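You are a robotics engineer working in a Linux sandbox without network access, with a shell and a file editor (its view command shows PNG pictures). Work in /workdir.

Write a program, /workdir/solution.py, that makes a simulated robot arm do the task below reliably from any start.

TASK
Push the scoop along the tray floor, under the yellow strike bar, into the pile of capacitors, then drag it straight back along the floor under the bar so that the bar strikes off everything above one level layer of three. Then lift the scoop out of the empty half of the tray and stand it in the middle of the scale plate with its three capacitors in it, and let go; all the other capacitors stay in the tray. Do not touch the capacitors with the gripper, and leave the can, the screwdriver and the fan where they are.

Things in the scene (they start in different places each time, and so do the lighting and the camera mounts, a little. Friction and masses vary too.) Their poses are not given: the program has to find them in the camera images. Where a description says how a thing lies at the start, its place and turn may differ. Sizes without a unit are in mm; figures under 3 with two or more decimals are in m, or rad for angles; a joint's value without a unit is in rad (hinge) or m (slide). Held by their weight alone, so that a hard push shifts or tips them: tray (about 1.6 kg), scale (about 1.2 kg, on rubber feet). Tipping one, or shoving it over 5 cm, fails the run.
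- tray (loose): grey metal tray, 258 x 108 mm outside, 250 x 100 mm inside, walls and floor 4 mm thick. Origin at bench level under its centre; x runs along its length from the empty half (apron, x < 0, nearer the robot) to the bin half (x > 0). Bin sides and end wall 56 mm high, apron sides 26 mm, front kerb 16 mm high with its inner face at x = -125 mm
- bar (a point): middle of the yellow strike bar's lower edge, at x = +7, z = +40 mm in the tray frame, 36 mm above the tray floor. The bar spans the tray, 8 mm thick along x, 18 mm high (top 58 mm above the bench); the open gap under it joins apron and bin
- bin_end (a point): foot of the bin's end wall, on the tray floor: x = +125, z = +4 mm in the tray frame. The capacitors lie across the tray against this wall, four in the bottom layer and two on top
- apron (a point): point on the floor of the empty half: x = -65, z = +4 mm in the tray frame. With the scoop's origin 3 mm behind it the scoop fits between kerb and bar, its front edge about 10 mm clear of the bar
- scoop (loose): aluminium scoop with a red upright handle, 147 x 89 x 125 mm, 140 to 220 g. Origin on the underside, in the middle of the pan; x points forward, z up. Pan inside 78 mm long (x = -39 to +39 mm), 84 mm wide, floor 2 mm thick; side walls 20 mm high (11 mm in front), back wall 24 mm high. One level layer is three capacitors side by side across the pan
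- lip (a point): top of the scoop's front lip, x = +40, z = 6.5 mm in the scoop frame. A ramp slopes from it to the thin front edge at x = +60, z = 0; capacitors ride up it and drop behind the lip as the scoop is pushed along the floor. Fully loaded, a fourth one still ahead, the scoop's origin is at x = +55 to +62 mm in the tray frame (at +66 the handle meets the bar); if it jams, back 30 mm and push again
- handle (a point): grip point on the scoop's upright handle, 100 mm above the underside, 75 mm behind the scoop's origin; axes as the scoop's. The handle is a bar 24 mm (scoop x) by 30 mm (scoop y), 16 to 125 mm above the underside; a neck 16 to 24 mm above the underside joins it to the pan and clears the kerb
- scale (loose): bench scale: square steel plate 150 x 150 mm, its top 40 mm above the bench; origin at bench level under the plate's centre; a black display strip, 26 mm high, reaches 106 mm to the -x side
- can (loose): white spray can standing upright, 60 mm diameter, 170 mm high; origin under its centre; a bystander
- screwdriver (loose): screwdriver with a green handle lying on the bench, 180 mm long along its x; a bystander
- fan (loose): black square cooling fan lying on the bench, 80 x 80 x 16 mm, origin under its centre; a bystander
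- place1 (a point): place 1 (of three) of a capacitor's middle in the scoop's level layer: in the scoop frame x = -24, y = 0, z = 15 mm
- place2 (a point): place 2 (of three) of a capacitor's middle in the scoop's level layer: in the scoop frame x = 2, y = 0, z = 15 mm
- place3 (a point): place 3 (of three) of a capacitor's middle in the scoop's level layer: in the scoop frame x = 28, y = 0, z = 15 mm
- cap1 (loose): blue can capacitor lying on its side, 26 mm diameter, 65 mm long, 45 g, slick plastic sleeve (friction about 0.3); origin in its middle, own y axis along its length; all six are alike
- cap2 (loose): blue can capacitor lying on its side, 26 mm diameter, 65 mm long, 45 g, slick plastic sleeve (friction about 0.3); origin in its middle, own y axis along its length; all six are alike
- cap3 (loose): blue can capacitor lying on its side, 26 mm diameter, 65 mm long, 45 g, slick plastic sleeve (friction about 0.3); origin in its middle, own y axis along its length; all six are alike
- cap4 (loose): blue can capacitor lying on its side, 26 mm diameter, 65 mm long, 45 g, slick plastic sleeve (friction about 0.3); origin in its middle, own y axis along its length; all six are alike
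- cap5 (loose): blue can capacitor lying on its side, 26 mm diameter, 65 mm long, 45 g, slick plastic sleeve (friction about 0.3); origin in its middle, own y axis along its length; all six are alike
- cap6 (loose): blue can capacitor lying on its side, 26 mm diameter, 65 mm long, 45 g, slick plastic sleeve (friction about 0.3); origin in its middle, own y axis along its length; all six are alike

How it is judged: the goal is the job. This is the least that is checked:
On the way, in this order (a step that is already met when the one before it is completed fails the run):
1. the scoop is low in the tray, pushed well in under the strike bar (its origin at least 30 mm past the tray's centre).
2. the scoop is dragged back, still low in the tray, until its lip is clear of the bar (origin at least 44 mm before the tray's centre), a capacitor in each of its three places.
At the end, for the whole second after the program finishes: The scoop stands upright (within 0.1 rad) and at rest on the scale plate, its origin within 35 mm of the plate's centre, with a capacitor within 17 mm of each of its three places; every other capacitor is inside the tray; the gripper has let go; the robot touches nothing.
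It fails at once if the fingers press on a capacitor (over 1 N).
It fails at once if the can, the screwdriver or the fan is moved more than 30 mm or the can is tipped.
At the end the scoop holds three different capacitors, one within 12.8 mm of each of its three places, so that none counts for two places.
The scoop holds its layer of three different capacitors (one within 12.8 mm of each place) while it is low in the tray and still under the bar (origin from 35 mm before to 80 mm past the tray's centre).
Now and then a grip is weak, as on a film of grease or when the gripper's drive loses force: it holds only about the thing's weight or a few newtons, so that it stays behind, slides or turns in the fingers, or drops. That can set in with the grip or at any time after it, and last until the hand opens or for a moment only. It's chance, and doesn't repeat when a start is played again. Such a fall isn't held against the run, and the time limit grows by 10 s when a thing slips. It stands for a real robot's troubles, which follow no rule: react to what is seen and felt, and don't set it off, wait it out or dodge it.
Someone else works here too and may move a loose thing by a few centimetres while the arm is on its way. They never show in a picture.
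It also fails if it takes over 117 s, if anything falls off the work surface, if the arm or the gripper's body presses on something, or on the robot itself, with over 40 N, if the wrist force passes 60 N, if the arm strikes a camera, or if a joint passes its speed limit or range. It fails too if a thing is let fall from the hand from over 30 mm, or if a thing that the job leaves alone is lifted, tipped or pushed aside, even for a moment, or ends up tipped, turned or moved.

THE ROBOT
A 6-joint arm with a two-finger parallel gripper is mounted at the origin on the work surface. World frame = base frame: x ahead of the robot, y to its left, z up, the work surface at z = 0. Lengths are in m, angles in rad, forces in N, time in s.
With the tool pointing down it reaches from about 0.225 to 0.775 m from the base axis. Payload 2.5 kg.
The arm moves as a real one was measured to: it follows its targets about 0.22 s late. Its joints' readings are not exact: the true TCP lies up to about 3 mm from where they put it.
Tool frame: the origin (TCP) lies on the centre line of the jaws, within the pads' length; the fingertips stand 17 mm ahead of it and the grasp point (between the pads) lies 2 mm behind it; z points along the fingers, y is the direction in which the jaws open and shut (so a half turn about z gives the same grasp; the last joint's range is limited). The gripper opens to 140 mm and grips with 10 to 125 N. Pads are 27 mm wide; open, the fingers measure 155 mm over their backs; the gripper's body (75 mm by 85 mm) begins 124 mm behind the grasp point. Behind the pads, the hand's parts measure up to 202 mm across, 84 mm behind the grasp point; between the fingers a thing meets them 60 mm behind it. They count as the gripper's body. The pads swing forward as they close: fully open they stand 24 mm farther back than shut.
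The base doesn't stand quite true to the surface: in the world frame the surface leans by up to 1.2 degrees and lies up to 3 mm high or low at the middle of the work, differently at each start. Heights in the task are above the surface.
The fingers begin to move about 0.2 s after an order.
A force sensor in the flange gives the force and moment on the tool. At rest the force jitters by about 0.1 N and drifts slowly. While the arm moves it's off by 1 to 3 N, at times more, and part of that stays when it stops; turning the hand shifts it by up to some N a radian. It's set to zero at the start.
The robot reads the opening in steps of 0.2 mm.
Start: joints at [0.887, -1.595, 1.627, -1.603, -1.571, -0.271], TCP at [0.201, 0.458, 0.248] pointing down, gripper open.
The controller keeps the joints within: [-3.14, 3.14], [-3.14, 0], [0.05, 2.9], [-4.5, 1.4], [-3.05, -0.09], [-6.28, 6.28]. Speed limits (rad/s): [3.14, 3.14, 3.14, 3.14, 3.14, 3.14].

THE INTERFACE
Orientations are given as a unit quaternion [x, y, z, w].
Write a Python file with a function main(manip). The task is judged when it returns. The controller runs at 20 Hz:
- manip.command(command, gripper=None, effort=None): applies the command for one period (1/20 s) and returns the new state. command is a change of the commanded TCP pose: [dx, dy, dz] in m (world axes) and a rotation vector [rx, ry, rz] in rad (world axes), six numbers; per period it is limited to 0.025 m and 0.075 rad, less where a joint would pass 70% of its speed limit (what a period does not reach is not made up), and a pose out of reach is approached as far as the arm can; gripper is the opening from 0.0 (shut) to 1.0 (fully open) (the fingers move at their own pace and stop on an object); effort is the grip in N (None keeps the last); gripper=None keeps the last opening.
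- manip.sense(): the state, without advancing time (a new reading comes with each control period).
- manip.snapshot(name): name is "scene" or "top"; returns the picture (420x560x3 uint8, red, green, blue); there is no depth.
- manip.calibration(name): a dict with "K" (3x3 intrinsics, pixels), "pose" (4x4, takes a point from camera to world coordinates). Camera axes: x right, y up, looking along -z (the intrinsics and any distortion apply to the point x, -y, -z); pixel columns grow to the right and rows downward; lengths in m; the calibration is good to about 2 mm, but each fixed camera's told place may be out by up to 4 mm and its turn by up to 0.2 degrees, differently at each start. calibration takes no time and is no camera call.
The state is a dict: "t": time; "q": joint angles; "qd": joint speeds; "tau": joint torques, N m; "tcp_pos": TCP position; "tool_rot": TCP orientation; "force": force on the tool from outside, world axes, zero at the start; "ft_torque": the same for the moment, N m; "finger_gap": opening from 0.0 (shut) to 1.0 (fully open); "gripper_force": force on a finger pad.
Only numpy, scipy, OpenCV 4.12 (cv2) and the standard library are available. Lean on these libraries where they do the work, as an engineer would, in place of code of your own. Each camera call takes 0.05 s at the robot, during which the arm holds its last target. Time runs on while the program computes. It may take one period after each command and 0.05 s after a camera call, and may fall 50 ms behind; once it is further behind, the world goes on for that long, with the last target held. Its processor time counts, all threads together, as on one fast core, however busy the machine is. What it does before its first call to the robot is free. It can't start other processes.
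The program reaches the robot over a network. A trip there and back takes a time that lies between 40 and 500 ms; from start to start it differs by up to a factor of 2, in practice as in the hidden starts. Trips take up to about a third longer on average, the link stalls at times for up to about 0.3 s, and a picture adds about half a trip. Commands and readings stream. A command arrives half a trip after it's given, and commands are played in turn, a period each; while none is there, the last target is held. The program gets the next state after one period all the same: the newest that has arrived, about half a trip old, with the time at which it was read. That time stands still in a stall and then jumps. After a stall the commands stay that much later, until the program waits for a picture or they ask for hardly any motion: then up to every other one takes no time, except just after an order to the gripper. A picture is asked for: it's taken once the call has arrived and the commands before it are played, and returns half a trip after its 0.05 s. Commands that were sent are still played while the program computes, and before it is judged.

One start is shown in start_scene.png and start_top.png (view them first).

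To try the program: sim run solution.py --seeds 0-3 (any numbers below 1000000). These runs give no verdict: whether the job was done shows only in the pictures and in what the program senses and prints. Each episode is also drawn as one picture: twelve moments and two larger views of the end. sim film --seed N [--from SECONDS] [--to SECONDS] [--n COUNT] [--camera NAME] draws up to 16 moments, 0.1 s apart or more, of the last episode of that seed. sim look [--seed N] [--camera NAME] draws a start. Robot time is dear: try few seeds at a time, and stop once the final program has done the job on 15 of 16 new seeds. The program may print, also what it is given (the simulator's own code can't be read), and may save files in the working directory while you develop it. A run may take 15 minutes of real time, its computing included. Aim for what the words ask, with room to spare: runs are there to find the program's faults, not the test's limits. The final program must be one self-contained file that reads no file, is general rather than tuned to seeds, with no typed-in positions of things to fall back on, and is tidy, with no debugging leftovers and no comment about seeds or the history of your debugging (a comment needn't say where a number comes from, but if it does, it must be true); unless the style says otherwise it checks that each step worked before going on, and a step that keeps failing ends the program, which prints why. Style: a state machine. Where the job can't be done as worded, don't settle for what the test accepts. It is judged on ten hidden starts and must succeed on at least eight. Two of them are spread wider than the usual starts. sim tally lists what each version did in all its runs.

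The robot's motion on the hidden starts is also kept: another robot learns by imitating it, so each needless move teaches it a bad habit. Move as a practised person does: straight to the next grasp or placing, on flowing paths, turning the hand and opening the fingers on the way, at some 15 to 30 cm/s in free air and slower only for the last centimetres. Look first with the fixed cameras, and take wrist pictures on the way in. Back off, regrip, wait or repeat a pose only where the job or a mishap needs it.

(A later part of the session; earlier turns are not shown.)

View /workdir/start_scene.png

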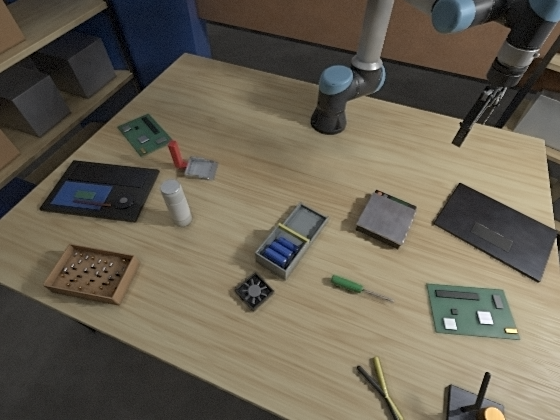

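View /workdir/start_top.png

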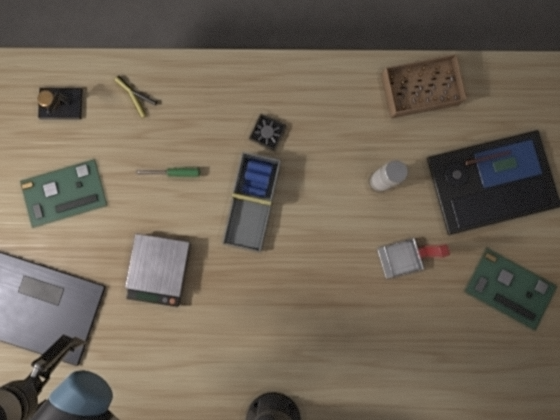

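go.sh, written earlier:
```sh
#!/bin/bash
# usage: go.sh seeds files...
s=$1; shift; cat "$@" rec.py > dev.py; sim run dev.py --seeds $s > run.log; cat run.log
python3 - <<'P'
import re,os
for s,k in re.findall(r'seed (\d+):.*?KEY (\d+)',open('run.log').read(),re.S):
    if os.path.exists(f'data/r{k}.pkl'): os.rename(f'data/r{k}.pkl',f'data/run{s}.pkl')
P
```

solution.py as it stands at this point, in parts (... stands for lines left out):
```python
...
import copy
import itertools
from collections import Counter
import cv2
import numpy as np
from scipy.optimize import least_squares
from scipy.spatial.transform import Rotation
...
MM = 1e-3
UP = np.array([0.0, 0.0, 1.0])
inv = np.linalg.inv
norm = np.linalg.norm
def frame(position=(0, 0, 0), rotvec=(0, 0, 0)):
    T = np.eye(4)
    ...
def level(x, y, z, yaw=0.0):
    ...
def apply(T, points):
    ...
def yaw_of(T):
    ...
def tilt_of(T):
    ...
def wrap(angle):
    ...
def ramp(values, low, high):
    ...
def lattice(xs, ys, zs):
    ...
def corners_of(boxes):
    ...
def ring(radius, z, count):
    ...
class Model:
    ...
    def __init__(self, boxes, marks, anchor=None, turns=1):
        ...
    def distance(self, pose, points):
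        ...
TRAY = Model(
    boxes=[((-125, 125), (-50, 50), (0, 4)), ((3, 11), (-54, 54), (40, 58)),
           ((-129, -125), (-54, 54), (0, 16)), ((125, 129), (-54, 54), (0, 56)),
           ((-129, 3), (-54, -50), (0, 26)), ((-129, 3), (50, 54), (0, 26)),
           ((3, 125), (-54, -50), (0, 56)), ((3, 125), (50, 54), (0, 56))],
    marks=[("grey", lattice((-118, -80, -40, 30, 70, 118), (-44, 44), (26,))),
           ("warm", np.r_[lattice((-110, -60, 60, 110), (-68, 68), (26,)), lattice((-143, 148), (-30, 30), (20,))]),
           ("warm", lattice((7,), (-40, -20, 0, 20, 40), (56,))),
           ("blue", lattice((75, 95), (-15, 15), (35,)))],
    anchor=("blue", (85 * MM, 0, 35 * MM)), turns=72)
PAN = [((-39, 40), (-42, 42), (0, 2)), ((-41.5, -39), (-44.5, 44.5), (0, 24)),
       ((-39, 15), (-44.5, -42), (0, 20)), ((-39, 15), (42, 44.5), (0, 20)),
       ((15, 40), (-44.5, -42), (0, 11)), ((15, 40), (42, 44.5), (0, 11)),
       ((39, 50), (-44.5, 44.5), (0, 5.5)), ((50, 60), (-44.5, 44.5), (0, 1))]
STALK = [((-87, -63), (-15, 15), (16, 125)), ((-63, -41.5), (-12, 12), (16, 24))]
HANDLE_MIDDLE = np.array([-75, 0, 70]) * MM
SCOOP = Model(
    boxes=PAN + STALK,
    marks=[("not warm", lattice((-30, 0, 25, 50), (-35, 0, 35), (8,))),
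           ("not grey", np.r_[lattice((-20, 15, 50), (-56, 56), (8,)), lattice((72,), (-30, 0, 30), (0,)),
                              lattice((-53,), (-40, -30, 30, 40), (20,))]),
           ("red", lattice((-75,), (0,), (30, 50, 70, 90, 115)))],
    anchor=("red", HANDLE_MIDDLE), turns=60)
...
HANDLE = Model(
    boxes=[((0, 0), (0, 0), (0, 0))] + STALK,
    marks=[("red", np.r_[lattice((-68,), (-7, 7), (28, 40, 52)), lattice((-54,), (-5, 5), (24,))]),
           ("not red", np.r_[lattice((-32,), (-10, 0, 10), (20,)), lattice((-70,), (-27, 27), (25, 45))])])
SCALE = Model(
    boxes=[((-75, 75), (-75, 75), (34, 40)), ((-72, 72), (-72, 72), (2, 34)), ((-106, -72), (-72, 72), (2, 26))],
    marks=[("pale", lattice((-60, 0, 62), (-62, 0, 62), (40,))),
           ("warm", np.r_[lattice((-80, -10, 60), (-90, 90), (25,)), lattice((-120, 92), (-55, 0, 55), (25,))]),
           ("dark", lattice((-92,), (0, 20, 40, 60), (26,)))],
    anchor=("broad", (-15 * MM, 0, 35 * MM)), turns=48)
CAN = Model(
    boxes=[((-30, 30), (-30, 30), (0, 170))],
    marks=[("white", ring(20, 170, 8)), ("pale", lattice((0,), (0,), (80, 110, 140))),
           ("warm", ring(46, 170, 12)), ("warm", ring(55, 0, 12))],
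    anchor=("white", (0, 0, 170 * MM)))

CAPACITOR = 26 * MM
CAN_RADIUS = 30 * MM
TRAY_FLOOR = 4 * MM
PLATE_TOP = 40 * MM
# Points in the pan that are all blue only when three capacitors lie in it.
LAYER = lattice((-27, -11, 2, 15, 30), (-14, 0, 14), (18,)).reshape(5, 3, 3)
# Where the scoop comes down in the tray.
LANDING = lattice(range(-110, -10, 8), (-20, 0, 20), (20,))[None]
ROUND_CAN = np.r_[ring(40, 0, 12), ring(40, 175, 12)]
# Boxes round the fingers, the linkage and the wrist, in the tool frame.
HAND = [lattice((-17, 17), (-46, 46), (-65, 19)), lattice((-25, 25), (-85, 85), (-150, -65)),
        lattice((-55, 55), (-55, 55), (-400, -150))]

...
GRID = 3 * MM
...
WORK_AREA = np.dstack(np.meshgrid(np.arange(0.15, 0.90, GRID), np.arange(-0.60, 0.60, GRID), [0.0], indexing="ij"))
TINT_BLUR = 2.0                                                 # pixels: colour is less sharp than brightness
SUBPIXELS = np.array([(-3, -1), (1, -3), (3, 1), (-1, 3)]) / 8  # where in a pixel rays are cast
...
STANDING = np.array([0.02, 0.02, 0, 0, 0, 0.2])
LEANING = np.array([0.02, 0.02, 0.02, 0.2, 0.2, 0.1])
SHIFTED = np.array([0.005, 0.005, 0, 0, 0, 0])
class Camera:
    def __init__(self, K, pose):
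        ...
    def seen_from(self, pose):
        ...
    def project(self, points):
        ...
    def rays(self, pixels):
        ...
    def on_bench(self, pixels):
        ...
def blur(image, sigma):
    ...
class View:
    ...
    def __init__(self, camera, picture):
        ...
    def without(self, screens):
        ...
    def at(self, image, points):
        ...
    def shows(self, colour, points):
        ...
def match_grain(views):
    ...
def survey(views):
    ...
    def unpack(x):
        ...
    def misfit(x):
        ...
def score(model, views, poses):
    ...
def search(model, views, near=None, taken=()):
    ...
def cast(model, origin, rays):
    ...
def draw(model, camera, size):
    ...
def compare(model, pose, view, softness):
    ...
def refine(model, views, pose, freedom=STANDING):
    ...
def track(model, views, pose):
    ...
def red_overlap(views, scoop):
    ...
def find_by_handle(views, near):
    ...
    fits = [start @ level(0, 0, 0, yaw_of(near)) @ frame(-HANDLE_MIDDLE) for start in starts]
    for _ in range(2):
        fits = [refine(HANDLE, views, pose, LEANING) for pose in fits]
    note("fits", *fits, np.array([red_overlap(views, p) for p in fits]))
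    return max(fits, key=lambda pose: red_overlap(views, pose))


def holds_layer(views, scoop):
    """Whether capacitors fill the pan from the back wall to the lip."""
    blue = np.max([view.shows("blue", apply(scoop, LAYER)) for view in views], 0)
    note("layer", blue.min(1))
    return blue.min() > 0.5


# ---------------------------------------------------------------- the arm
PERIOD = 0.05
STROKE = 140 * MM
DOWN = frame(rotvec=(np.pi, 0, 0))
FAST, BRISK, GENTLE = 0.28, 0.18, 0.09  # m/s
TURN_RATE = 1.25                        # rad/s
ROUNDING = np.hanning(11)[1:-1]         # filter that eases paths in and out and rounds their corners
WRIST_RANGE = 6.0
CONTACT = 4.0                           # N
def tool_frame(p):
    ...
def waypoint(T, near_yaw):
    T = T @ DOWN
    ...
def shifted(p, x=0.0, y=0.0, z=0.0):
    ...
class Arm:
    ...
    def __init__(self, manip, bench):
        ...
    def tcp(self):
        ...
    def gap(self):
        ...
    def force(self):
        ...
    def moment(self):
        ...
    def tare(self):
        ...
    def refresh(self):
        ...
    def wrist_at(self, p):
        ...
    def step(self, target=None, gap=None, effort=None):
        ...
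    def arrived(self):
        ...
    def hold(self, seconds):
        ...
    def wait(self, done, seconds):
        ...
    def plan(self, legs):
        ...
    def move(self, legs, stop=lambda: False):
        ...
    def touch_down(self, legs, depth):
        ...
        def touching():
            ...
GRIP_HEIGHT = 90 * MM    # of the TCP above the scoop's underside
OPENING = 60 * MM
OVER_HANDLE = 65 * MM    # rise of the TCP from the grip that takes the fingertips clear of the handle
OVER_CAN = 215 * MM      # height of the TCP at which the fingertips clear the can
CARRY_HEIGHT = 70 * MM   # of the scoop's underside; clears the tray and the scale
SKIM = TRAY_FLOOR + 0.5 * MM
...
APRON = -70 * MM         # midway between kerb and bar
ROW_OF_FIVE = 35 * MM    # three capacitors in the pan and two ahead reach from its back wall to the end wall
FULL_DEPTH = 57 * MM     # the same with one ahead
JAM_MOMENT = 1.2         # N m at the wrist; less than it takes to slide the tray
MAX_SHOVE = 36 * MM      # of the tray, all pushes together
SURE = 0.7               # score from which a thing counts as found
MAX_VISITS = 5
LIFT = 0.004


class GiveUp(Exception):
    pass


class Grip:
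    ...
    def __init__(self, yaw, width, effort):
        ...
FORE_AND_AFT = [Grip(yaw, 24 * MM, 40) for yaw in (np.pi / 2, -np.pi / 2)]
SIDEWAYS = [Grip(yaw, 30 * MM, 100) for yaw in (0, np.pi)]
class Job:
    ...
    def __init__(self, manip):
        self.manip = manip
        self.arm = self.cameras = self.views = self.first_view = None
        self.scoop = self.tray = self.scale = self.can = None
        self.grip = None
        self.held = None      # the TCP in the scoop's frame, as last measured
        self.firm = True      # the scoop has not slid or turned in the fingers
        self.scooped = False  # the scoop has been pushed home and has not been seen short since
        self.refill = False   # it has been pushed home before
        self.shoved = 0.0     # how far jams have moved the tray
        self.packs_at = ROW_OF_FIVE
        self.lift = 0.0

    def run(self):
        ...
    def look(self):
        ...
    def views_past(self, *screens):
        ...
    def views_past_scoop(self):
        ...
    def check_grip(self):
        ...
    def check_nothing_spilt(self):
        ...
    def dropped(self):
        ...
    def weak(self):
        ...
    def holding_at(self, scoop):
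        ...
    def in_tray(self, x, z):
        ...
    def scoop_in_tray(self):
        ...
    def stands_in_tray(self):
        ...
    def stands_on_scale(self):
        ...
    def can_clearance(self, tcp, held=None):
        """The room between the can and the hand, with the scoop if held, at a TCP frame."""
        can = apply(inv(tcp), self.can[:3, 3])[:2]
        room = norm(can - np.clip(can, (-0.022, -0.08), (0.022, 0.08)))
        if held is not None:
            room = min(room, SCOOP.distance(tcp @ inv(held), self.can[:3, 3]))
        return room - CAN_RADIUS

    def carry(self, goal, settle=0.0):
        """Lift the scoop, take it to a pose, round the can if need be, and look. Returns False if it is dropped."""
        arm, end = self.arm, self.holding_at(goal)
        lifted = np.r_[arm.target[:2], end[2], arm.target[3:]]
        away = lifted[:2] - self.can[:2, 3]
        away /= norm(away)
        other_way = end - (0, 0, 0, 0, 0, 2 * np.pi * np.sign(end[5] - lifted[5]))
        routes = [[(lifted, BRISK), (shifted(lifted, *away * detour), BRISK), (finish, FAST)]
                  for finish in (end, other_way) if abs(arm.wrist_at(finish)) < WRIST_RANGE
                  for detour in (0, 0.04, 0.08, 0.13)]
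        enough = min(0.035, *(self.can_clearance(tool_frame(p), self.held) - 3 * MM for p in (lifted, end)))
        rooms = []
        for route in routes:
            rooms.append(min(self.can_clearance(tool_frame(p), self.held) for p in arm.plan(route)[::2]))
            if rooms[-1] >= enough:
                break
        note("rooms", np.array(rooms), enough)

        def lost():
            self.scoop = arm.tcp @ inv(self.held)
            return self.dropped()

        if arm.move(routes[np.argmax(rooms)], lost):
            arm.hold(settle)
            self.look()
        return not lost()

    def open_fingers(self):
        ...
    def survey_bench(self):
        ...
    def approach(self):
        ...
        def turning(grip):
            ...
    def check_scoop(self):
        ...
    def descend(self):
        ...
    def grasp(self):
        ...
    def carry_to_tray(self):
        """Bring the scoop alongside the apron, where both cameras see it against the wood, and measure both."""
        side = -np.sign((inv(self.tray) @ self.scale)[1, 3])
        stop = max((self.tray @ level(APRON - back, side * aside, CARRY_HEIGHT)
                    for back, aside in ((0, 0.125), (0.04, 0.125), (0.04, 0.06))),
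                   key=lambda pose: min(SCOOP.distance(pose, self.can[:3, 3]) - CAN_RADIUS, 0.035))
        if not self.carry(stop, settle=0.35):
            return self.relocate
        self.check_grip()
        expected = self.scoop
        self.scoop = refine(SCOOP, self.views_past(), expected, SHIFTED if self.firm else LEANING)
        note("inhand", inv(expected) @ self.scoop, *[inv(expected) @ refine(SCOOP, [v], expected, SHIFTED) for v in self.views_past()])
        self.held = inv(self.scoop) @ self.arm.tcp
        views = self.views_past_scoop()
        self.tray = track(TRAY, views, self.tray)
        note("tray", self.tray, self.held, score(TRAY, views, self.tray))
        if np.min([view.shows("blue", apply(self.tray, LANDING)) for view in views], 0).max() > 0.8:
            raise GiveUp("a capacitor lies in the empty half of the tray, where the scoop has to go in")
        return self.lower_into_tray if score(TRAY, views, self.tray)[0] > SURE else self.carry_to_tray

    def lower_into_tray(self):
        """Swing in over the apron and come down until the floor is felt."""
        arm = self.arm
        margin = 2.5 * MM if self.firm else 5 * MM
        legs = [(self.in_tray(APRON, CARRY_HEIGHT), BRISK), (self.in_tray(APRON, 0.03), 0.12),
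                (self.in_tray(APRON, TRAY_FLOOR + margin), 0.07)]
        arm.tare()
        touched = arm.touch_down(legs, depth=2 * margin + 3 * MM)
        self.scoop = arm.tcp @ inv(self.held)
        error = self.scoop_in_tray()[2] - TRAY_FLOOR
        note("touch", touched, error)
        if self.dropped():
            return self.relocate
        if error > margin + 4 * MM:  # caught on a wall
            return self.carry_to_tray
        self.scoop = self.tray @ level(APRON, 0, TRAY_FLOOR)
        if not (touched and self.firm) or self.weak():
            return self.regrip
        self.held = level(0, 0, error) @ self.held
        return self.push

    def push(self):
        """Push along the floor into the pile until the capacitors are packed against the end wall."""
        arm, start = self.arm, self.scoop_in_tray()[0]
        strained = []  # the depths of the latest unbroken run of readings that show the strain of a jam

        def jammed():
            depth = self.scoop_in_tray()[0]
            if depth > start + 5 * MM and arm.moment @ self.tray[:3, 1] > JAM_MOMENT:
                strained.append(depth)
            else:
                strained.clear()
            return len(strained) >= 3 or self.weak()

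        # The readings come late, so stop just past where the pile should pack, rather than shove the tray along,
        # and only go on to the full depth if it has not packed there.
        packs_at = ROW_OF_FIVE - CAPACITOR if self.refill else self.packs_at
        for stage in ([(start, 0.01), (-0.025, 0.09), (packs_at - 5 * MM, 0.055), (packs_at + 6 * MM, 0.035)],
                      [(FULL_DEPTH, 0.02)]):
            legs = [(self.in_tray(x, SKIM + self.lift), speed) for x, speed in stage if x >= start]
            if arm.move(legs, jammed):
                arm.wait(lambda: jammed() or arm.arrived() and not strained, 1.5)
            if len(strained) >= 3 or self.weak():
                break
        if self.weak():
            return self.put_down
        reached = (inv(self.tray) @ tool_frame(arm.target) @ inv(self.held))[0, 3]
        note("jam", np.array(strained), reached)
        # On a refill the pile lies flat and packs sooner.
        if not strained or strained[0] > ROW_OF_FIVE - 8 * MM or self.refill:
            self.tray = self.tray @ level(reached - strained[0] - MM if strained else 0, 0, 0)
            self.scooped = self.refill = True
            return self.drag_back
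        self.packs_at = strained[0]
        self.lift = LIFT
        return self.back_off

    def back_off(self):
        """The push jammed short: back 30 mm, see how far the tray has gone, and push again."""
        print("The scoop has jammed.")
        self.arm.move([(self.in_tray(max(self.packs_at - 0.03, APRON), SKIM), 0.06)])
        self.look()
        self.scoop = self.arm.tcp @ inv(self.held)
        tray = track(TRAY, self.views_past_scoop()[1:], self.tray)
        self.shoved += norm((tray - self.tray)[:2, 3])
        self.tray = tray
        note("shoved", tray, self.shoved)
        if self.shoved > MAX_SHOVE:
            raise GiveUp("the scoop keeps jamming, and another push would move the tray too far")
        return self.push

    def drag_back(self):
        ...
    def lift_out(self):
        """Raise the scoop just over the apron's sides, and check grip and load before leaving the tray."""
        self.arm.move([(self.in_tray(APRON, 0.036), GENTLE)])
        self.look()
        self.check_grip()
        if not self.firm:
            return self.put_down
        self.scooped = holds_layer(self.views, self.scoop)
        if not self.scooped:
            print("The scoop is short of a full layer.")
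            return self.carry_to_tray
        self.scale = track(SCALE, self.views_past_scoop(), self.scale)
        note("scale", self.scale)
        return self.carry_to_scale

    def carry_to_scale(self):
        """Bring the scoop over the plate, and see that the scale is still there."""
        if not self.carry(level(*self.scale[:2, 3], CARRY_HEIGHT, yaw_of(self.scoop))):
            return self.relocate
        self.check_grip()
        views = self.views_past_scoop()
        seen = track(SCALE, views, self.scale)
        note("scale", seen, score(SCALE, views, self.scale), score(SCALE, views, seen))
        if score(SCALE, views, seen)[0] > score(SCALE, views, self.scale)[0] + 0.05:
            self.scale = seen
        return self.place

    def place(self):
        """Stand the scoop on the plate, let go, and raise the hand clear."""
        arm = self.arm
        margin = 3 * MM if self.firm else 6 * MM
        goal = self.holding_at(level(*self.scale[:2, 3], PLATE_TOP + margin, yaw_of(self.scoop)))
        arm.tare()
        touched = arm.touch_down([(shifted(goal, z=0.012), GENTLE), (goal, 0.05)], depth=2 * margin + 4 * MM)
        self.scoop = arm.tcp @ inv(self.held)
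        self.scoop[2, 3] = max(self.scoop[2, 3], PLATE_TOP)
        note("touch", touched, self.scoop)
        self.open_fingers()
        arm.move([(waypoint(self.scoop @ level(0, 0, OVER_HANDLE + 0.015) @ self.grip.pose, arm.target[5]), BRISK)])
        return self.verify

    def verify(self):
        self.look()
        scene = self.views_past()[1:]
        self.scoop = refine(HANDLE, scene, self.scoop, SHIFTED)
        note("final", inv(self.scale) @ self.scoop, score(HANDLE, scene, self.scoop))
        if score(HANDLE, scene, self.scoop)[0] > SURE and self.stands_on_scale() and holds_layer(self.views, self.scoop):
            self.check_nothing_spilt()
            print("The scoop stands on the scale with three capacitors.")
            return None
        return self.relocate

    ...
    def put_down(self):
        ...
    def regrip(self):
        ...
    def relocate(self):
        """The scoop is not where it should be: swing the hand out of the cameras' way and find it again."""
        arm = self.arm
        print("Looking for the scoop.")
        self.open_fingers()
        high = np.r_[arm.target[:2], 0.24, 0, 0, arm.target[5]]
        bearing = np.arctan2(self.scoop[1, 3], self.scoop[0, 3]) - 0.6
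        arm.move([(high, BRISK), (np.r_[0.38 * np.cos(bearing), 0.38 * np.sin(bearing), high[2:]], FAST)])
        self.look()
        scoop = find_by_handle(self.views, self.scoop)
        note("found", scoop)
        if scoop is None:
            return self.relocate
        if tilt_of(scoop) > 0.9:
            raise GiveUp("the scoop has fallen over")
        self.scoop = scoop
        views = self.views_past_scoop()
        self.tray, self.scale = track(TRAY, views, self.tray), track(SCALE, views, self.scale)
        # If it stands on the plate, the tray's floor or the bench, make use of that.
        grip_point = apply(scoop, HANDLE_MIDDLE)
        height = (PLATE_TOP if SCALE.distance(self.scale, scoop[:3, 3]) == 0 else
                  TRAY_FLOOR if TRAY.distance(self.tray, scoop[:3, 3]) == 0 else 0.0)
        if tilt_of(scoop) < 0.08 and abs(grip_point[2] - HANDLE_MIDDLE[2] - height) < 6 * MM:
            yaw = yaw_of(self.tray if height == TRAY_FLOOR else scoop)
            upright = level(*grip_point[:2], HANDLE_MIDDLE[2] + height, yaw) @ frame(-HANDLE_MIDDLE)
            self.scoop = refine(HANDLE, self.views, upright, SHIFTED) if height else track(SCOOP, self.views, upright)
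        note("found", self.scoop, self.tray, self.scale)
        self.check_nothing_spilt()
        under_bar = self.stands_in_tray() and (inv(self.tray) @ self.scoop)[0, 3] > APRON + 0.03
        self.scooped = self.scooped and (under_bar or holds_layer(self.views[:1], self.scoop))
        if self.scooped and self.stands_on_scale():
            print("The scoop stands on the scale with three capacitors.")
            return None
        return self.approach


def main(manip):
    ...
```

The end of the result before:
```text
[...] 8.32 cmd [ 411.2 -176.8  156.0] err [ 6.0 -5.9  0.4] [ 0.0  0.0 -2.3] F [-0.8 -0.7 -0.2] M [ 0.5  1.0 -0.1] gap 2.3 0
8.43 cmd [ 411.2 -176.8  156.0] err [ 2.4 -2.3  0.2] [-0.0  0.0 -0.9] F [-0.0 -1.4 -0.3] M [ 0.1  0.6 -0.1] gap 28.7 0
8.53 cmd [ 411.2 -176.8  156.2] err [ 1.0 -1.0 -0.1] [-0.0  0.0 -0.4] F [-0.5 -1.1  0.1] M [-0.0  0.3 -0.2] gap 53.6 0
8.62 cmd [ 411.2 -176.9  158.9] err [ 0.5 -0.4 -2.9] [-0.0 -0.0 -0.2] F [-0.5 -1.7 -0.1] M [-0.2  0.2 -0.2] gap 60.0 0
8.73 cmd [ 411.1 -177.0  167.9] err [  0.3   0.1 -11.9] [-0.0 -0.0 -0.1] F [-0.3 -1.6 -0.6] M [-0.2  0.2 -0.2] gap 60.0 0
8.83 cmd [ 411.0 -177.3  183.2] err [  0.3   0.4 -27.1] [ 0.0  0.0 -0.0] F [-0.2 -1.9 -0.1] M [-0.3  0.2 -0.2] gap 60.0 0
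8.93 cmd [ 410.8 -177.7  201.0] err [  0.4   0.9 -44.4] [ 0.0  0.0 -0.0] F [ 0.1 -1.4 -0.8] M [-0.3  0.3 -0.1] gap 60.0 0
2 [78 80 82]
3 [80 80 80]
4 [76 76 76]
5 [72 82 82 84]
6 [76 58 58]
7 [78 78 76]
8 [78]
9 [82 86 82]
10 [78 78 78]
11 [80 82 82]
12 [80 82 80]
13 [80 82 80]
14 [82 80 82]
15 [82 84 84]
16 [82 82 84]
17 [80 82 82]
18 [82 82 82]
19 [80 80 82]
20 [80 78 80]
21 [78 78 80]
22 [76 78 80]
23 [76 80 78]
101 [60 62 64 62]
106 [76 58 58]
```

```bash
cd /workdir; python3 - <<'E'
s=open('solution.py').read()
def rep(a,b):
    global s
    assert a in s,a
    s=s.replace(a,b)
a=s.index("def holds_layer");b=s.index("# ---------------------------------------------------------------- the arm")
s=s[:a]+'''def holds_layer(view, scoop):
    """Whether the blue along the pan is as long as three capacitors, on both sides of its middle."""
    blue = -view.at(view.tint[..., 1], apply(scoop, ALONG_PAN))
    lengths = (blue > 0.5 * np.percentile(blue, 80, axis=0)).sum(0) * MM
    note("layer", lengths)
    return lengths.min() > 2.65 * CAPACITOR and view.shows("blue", apply(scoop, ALONG_PAN)).mean() > 0.5


'''+s[b:]
a=s.index("# Points in the pan that");b=s.index("# Where the scoop comes down")
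s=s[:a]+"# Lines along the pan, a point a millimetre, at the height of the capacitors' middles.\nALONG_PAN = lattice(range(-54, 57), (-12, 12), (15,)).reshape(-1, 2, 3)\n"+s[b:]
rep("holds_layer(self.views[:1], self.scoop)","holds_layer(self.views[0], self.scoop)")
rep("holds_layer(self.views, self.scoop)","holds_layer(self.views[1], self.scoop)")
rep("self.in_tray(APRON, 0.036), GENTLE","self.in_tray(APRON, 0.022), GENTLE")
rep("Raise the scoop just over the apron's sides, and check","Raise the scoop off the floor, and check")
rep("def carry(self, goal, settle=0.0):","def carry(self, goal, settle):")
rep("""        lifted = np.r_[arm.target[:2], end[2], arm.target[3:]]
""","""        rise = CARRY_HEIGHT - goal[2, 3]
        lifted = np.r_[arm.target[:2], end[2] + rise, arm.target[3:]]
""")
rep("(finish, FAST)]\n","\n                   (shifted(finish, z=rise), FAST), (finish, BRISK)]\n");rep("BRISK), \n","BRISK),\n")
rep("""            self.scoop = arm.tcp @ inv(self.held)
            return self.dropped()
""","""            self.scoop, self.firm = arm.tcp @ inv(self.held), self.firm and not self.weak()
            return self.dropped()
""")
rep("self.carry(level(*self.scale[:2, 3], CARRY_HEIGHT, yaw_of(self.scoop)))","self.carry(level(*self.scale[:2, 3], PLATE_TOP + 0.014, yaw_of(self.scoop)), settle=0.0)")
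a=s.index("        margin = 3 * MM if self.firm");b=s.index("        self.scoop = arm.tcp @ inv(self.held)\n        self.scoop[2, 3] = max")
s=s[:a]+'''        margin = 4 * MM if self.firm else 7 * MM
        goal = self.holding_at(level(*self.scale[:2, 3], PLATE_TOP + margin, yaw_of(self.scoop)))
        arm.tare()
        touched = arm.touch_down([(goal, 0.06)], depth=margin + 8 * MM)
'''+s[b:]
rep("        self.scoop = refine(SCOOP, self.views_past(), expected, SHIFTED if self.firm else LEANING)\n","""        jaws = np.round(np.abs(self.grip.pose[:3, 1]))
        freedom = np.r_[[5 * MM] * 3, jaws * (0.0 if self.firm else 0.1)]
        self.scoop = refine(SCOOP, self.views_past(), expected, freedom)
        note("zfit", inv(expected) @ self.scoop)
        if self.firm and self.scoop[2, 3] > expected[2, 3] - 4 * MM:  # within the cameras' error: trust the arm
            self.scoop[2, 3] = expected[2, 3]
""")
rep('''        note("inhand", inv(expected) @ self.scoop, *[inv(expected) @ refine(SCOOP, [v], expected, SHIFTED) for v in self.views_past()])\n''',"")
rep("        self.lift = 0.0\n","        self.skim = SKIM\n");rep("SKIM + self.lift","self.skim")
rep("        self.lift = LIFT\n","");rep("LIFT = 0.004\n","")
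rep("            self.scooped = self.refill = True\n","            self.scooped, self.refill, self.skim = True, True, SKIM\n")
rep('''see how far the tray has gone, and push again."""
        print("The scoop has jammed.")
''','''see how far the tray has gone, and push again.

        The next push runs a little higher, so that the ramp lifts a capacitor out of the packed row.
        """
        print("The scoop has jammed.")
        self.skim = SKIM + 4 * MM
''')
open('solution.py','w').write(s)
E
./go.sh 24-35 solution.py | grep -e '^seed.*:' -e peaks -e jam -e zfit -e touch -e layer -e 'The ' -e Stopped -e Error -e File -e Looking -e ' grip' -e final| cut -c1-170
```

```text
seed 24: ran (29.12 s, 0.81 s of it while the program computed)
  peaks (forces smoothed over 0.04 s; joint_speed as a share of its limit): {'wrist_N': 12.62, 'joint_speed': 0.36}; upsets: ['scoop was moved 35 mm at 2.7 s']
    10.22 grip 0.993 0.9934 [-0.008  0.     0.14 ]
    10.28 zfit [-3.4 1.1 0.2 | -0.0 0.0 -0.0]
    13.97 touch True -0.0002
    16.52 jam [0.0356 0.0368 0.038 ] 0.041
    19.82 grip 0.9934 0.9934 [-0.008  0.     0.14 ]
    19.82 layer [0.081 0.081]
    22.60 grip 0.9931 0.9934 [-0.008  0.     0.07 ]
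    25.32 touch True [539.1 -240.7 40.0 | -0.0 -0.0 0.4]
    27.68 final [0.9 -1.7 40.0 | -0.0 -0.0 -7.6] [0.9684]
    27.68 layer [0.082 0.082]
    The scoop stands on the scale with three capacitors.
seed 25: ran (30.52 s, 0.66 s of it while the program computed)
  peaks (forces smoothed over 0.04 s; joint_speed as a share of its limit): {'wrist_N': 18.07, 'joint_speed': 0.46}
    10.92 grip 0.9911 0.9934 [ 0.008  0.006 -0.21 ]
    10.99 zfit [-1.2 -0.1 0.0 | 0.0 0.0 -0.0]
    14.55 touch True 0.0008
    17.20 jam [0.0356 0.0365 0.0378] 0.041
    20.77 grip 0.993 0.9934 [ 0.    0.   -0.07]
    20.77 layer [0.081 0.081]
    23.57 grip 0.9934 0.9934 [-0.008  0.     0.07 ]
    26.34 touch True [462.4 227.4 40.7 | 0.0 -0.0 -4.5]
    29.04 final [-9.1 -6.0 40.7 | 0.0 -0.0 9.4] [0.9296]
    29.04 layer [0.084 0.084]
    The scoop stands on the scale with three capacitors.
seed 26: ran (28.71 s, 0.57 s of it while the program computed)
  peaks (forces smoothed over 0.04 s; joint_speed as a share of its limit): {'wrist_N': 14.4, 'joint_speed': 0.36}
    10.01 grip 0.9934 0.9934 [-0.004  0.     0.14 ]
    10.08 zfit [-0.6 3.7 -0.2 | 0.0 0.0 0.0]
    13.49 touch True 0.0003
    16.04 jam [0.0355 0.0364 0.0375] 0.041
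    19.35 grip 0.9934 0.9934 [-0.004  0.     0.07 ]
    19.35 layer [0.081 0.081]
    22.19 grip 0.9934 0.9934 [-0.008  0.     0.07 ]
    24.92 touch True [512.6 345.3 40.0 | -0.0 0.0 7.3]
    27.27 final [-5.5 -1.6 40.0 | -0.0 0.0 -5.8] [0.9934]
    27.27 layer [0.08  0.081]
    The scoop stands on the scale with three capacitors.
seed 27: ran (30.07 s, 0.63 s of it while the program computed)
  peaks (forces smoothed over 0.04 s; joint_speed as a share of its limit): {'wrist_N': 13.31, 'joint_speed': 0.42}; upsets: ['scoop was moved 32 mm at 3.9 s']
    11.44 grip 0.9815 0.9902 [-0.008  0.012  0.14 ]
    11.51 zfit [1.8 0.4 -1.4 | 0.0 0.0 -0.0]
    14.73 touch True 0.0013
    17.33 jam [0.035  0.0362 0.0373] 0.041
    20.85 grip 0.9927 0.9933 [-0.008  0.006  0.14 ]
    20.85 layer [0.079 0.078]
    23.61 grip 0.9934 0.9934 [-0.008  0.006  0.21 ]
    26.07 touch True [444.7 260.7 41.0 | -0.0 -0.0 -6.0]
    28.62 final [-3.9 -1.1 41.0 | -0.0 -0.0 3.4] [0.9934]
    28.62 layer [0.08  0.079]
    The scoop stands on the scale with three capacitors.
seed 28: ran (30.04 s, 0.63 s of it while the program computed)
  peaks (forces smoothed over 0.04 s; joint_speed as a share of its limit): {'wrist_N': 14.13, 'joint_speed': 0.41}
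    10.99 grip 0.9665 0.9665 [-0.008  0.003  0.   ]
    11.06 zfit [-3.3 4.2 0.8 | -0.0 0.0 0.0]
    14.40 touch True 0.0011
    17.05 jam [0.0358 0.037  0.038 ] 0.041
    20.57 grip 0.9829 0.9899 [-0.008  0.006  0.14 ]
    20.57 layer [0.076 0.077]
    23.32 grip 0.9529 0.9664 [-0.004  0.009  0.07 ]
    25.90 touch True [517.2 256.4 41.2 | 0.0 -0.0 -15.9]
    28.57 final [-5.0 1.2 41.2 | 0.0 -0.0 -15.4] [0.9918]
    28.57 layer [0.079 0.077]
    The scoop stands on the scale with three capacitors.
seed 29: ran (28.37 s, 0.7 s of it while the program computed)
  peaks (forces smoothed over 0.04 s; joint_speed as a share of its limit): {'wrist_N': 13.02, 'joint_speed': 0.4}
    11.20 grip 0.9934 0.9934 [-0.008  0.     0.14 ]
    11.28 zfit [2.9 -0.5 1.9 | -0.0 0.0 0.0]
    14.38 touch True 0.0011
    16.93 jam [0.0369 0.0379 0.0387] 0.041
    20.07 grip 0.9934 0.9934 [-0.008  0.     0.14 ]
    20.07 layer [0.076 0.078]
    22.65 grip 0.9934 0.9934 [-0.008  0.006  0.21 ]
    24.85 touch True [443.5 315.7 41.2 | 0.0 -0.0 -7.9]
    26.97 final [-6.5 1.0 41.2 | 0.0 -0.0 -24.0] [0.9933]
    26.97 layer [0.08 0.08]
    The scoop stands on the scale with three capacitors.
seed 30: ran (26.11 s, 0.66 s of it while the program computed)
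  peaks (forces smoothed over 0.04 s; joint_speed as a share of its limit): {'wrist_N': 13.16, 'joint_speed': 0.35}
    7.72 grip 0.9934 0.9934 [-0.008  0.     0.14 ]
    7.79 zfit [-1.0 1.3 0.9 | -0.0 0.0 -0.0]
    11.27 touch True -0.0002
    13.82 jam [0.0369 0.0379 0.0387] 0.041
    17.02 grip 0.9934 0.9934 [0. 0. 0.]
    17.02 layer [0.082 0.082]
    19.84 grip 0.9687 0.9887 [ 0.008  0.012 -0.14 ]
    22.52 touch True [487.4 -324.9 40.0 | -0.0 -0.0 3.5]
    24.69 final [-7.2 -1.0 40.0 | -0.0 -0.0 11.6] [0.919]
    24.69 layer [0.083 0.082]
    The scoop stands on the scale with three capacitors.
seed 31: ran (27.77 s, 0.74 s of it while the program computed)
  peaks (forces smoothed over 0.04 s; joint_speed as a share of its limit): {'wrist_N': 16.36, 'joint_speed': 0.29}; upsets: ['scoop was moved 18 mm at 3.0 s']
    9.29 grip 0.9928 0.9934 [-0.008  0.006  0.14 ]
    9.38 zfit [2.9 1.6 0.3 | -0.0 0.0 0.0]
    12.65 touch True 0.0012
    15.29 jam [0.0367 0.0374 0.0383] 0.041
    18.68 grip 0.993 0.9933 [-0.008  0.003  0.14 ]
    18.68 layer [0.078 0.077]
    21.43 grip 0.9908 0.9934 [-0.008  0.     0.07 ]
    23.84 touch True [575.7 -255.1 41.2 | -0.0 -0.0 -1.0]
    26.32 final [-0.7 -0.9 41.2 | -0.0 -0.0 -5.4] [0.9373]
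    26.32 layer [0.079 0.078]
    The scoop stands on the scale with three capacitors.
seed 32: ran (27.61 s, 0.68 s of it while the program computed)
  peaks (forces smoothed over 0.04 s; joint_speed as a share of its limit): {'wrist_N': 15.69, 'joint_speed': 0.27}
    9.87 grip 0.9923 0.9932 [ 0.008  0.    -0.07 ]
    9.95 zfit [-1.4 2.5 2.1 | 0.0 0.0 0.0]
    12.93 touch True 0.0016
    15.59 jam [0.0378 0.0386 0.0391] 0.041
    18.93 grip 0.9934 0.9934 [-0.008  0.     0.14 ]
    18.93 layer [0.079 0.08 ]
    21.60 grip 0.9934 0.9934 [-0.008  0.     0.07 ]
    23.82 touch True [530.9 240.4 41.2 | 0.0 0.0 -6.0]
    26.18 final [-6.1 -1.5 41.2 | 0.0 0.0 -7.4] [0.9934]
    26.18 layer [0.08 0.08]
    The scoop stands on the scale with three capacitors.
seed 33: ran (27.51 s, 0.65 s of it while the program computed)
  peaks (forces smoothed over 0.04 s; joint_speed as a share of its limit): {'wrist_N': 15.49, 'joint_speed': 0.4}; upsets: ['scoop was moved 18 mm at 2.8 s']
    9.53 grip 0.914 0.9178 [-0.004  0.009  0.14 ]
    9.63 zfit [-0.1 -3.5 1.4 | -0.0 0.0 -0.0]
    12.85 touch True 0.0008
    15.39 jam [0.0364 0.0372 0.0382] 0.041
    18.59 grip 0.9256 0.9346 [-0.008  0.006  0.14 ]
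    18.59 layer [0.078 0.077]
    21.58 grip 0.9758 0.9758 [-0.008  0.     0.   ]
    23.84 touch True [533.9 -301.9 40.8 | -0.0 0.0 -8.6]
    26.08 final [-2.4 -1.3 40.8 | -0.0 0.0 -15.8] [0.8557]
    26.08 layer [0.079 0.078]
    The scoop stands on the scale with three capacitors.
seed 34: ran (29.41 s, 0.59 s of it while the program computed)
  peaks (forces smoothed over 0.04 s; joint_speed as a share of its limit): {'wrist_N': 14.81, 'joint_speed': 0.35}
    10.49 grip 0.963 0.9711 [ 0.008  0.006 -0.14 ]
    10.57 zfit [-0.6 -2.7 -1.6 | -0.0 0.0 0.0]
    13.68 touch True 0.0016
    16.43 jam [0.0342 0.0352 0.0364] 0.041
    19.93 grip 0.9907 0.9913 [ 0.004  0.003 -0.07 ]
    19.93 layer [0.079 0.079]
    22.93 grip 0.9432 0.9432 [-0.004  0.006  0.   ]
    25.35 touch True [463.1 265.0 41.4 | 0.0 -0.0 5.3]
    27.94 final [-2.4 -3.6 41.4 | 0.0 -0.0 8.7] [0.9644]
    27.94 layer [0.079 0.079]
    The scoop stands on the scale with three capacitors.
seed 35: ran (34.5 s, 0.66 s of it while the program computed)
  peaks (forces smoothed over 0.04 s; joint_speed as a share of its limit): {'wrist_N': 14.25, 'joint_speed': 0.54}; upsets: ['scoop was moved 22 mm at 2.7 s']
    10.43 grip 0.9934 0.9934 [0.004 0.    0.   ]
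    10.51 zfit [-1.3 -5.4 1.9 | -0.0 0.0 -0.0]
    14.37 touch True -0.0005
    16.98 jam [0.0355 0.0366 0.0378] 0.041
    20.39 grip 0.9934 0.9934 [-0.008  0.     0.14 ]
    20.39 layer [0.083 0.083]
    27.35 grip 0.9931 0.9934 [-0.008  0.     0.07 ]
    30.47 touch True [517.9 -334.7 40.0 | -0.0 -0.0 15.5]
    33.04 final [-6.5 0.5 40.0 | -0.0 -0.0 9.3] [0.9766]
    33.04 layer [0.086 0.085]
    The scoop stands on the scale with three capacitors.
seed 24 drawn, picture: /workdir/pics/film_72_24.png
seed 25 drawn, picture: /workdir/pics/film_72_25.png
seed 26 drawn, picture: /workdir/pics/film_72_26.png
seed 27 drawn, picture: /workdir/pics/film_72_27.png
seed 28 drawn, picture: /workdir/pics/film_72_28.png
seed 29 drawn, picture: /workdir/pics/film_72_29.png
seed 30 drawn, picture: /workdir/pics/film_72_30.png
seed 31 drawn, picture: /workdir/pics/film_72_31.png
seed 32 drawn, picture: /workdir/pics/film_72_32.png
seed 33 drawn, picture: /workdir/pics/film_72_33.png
seed 34 drawn, picture: /workdir/pics/film_72_34.png
seed 35 drawn, picture: /workdir/pics/film_72_35.png
```

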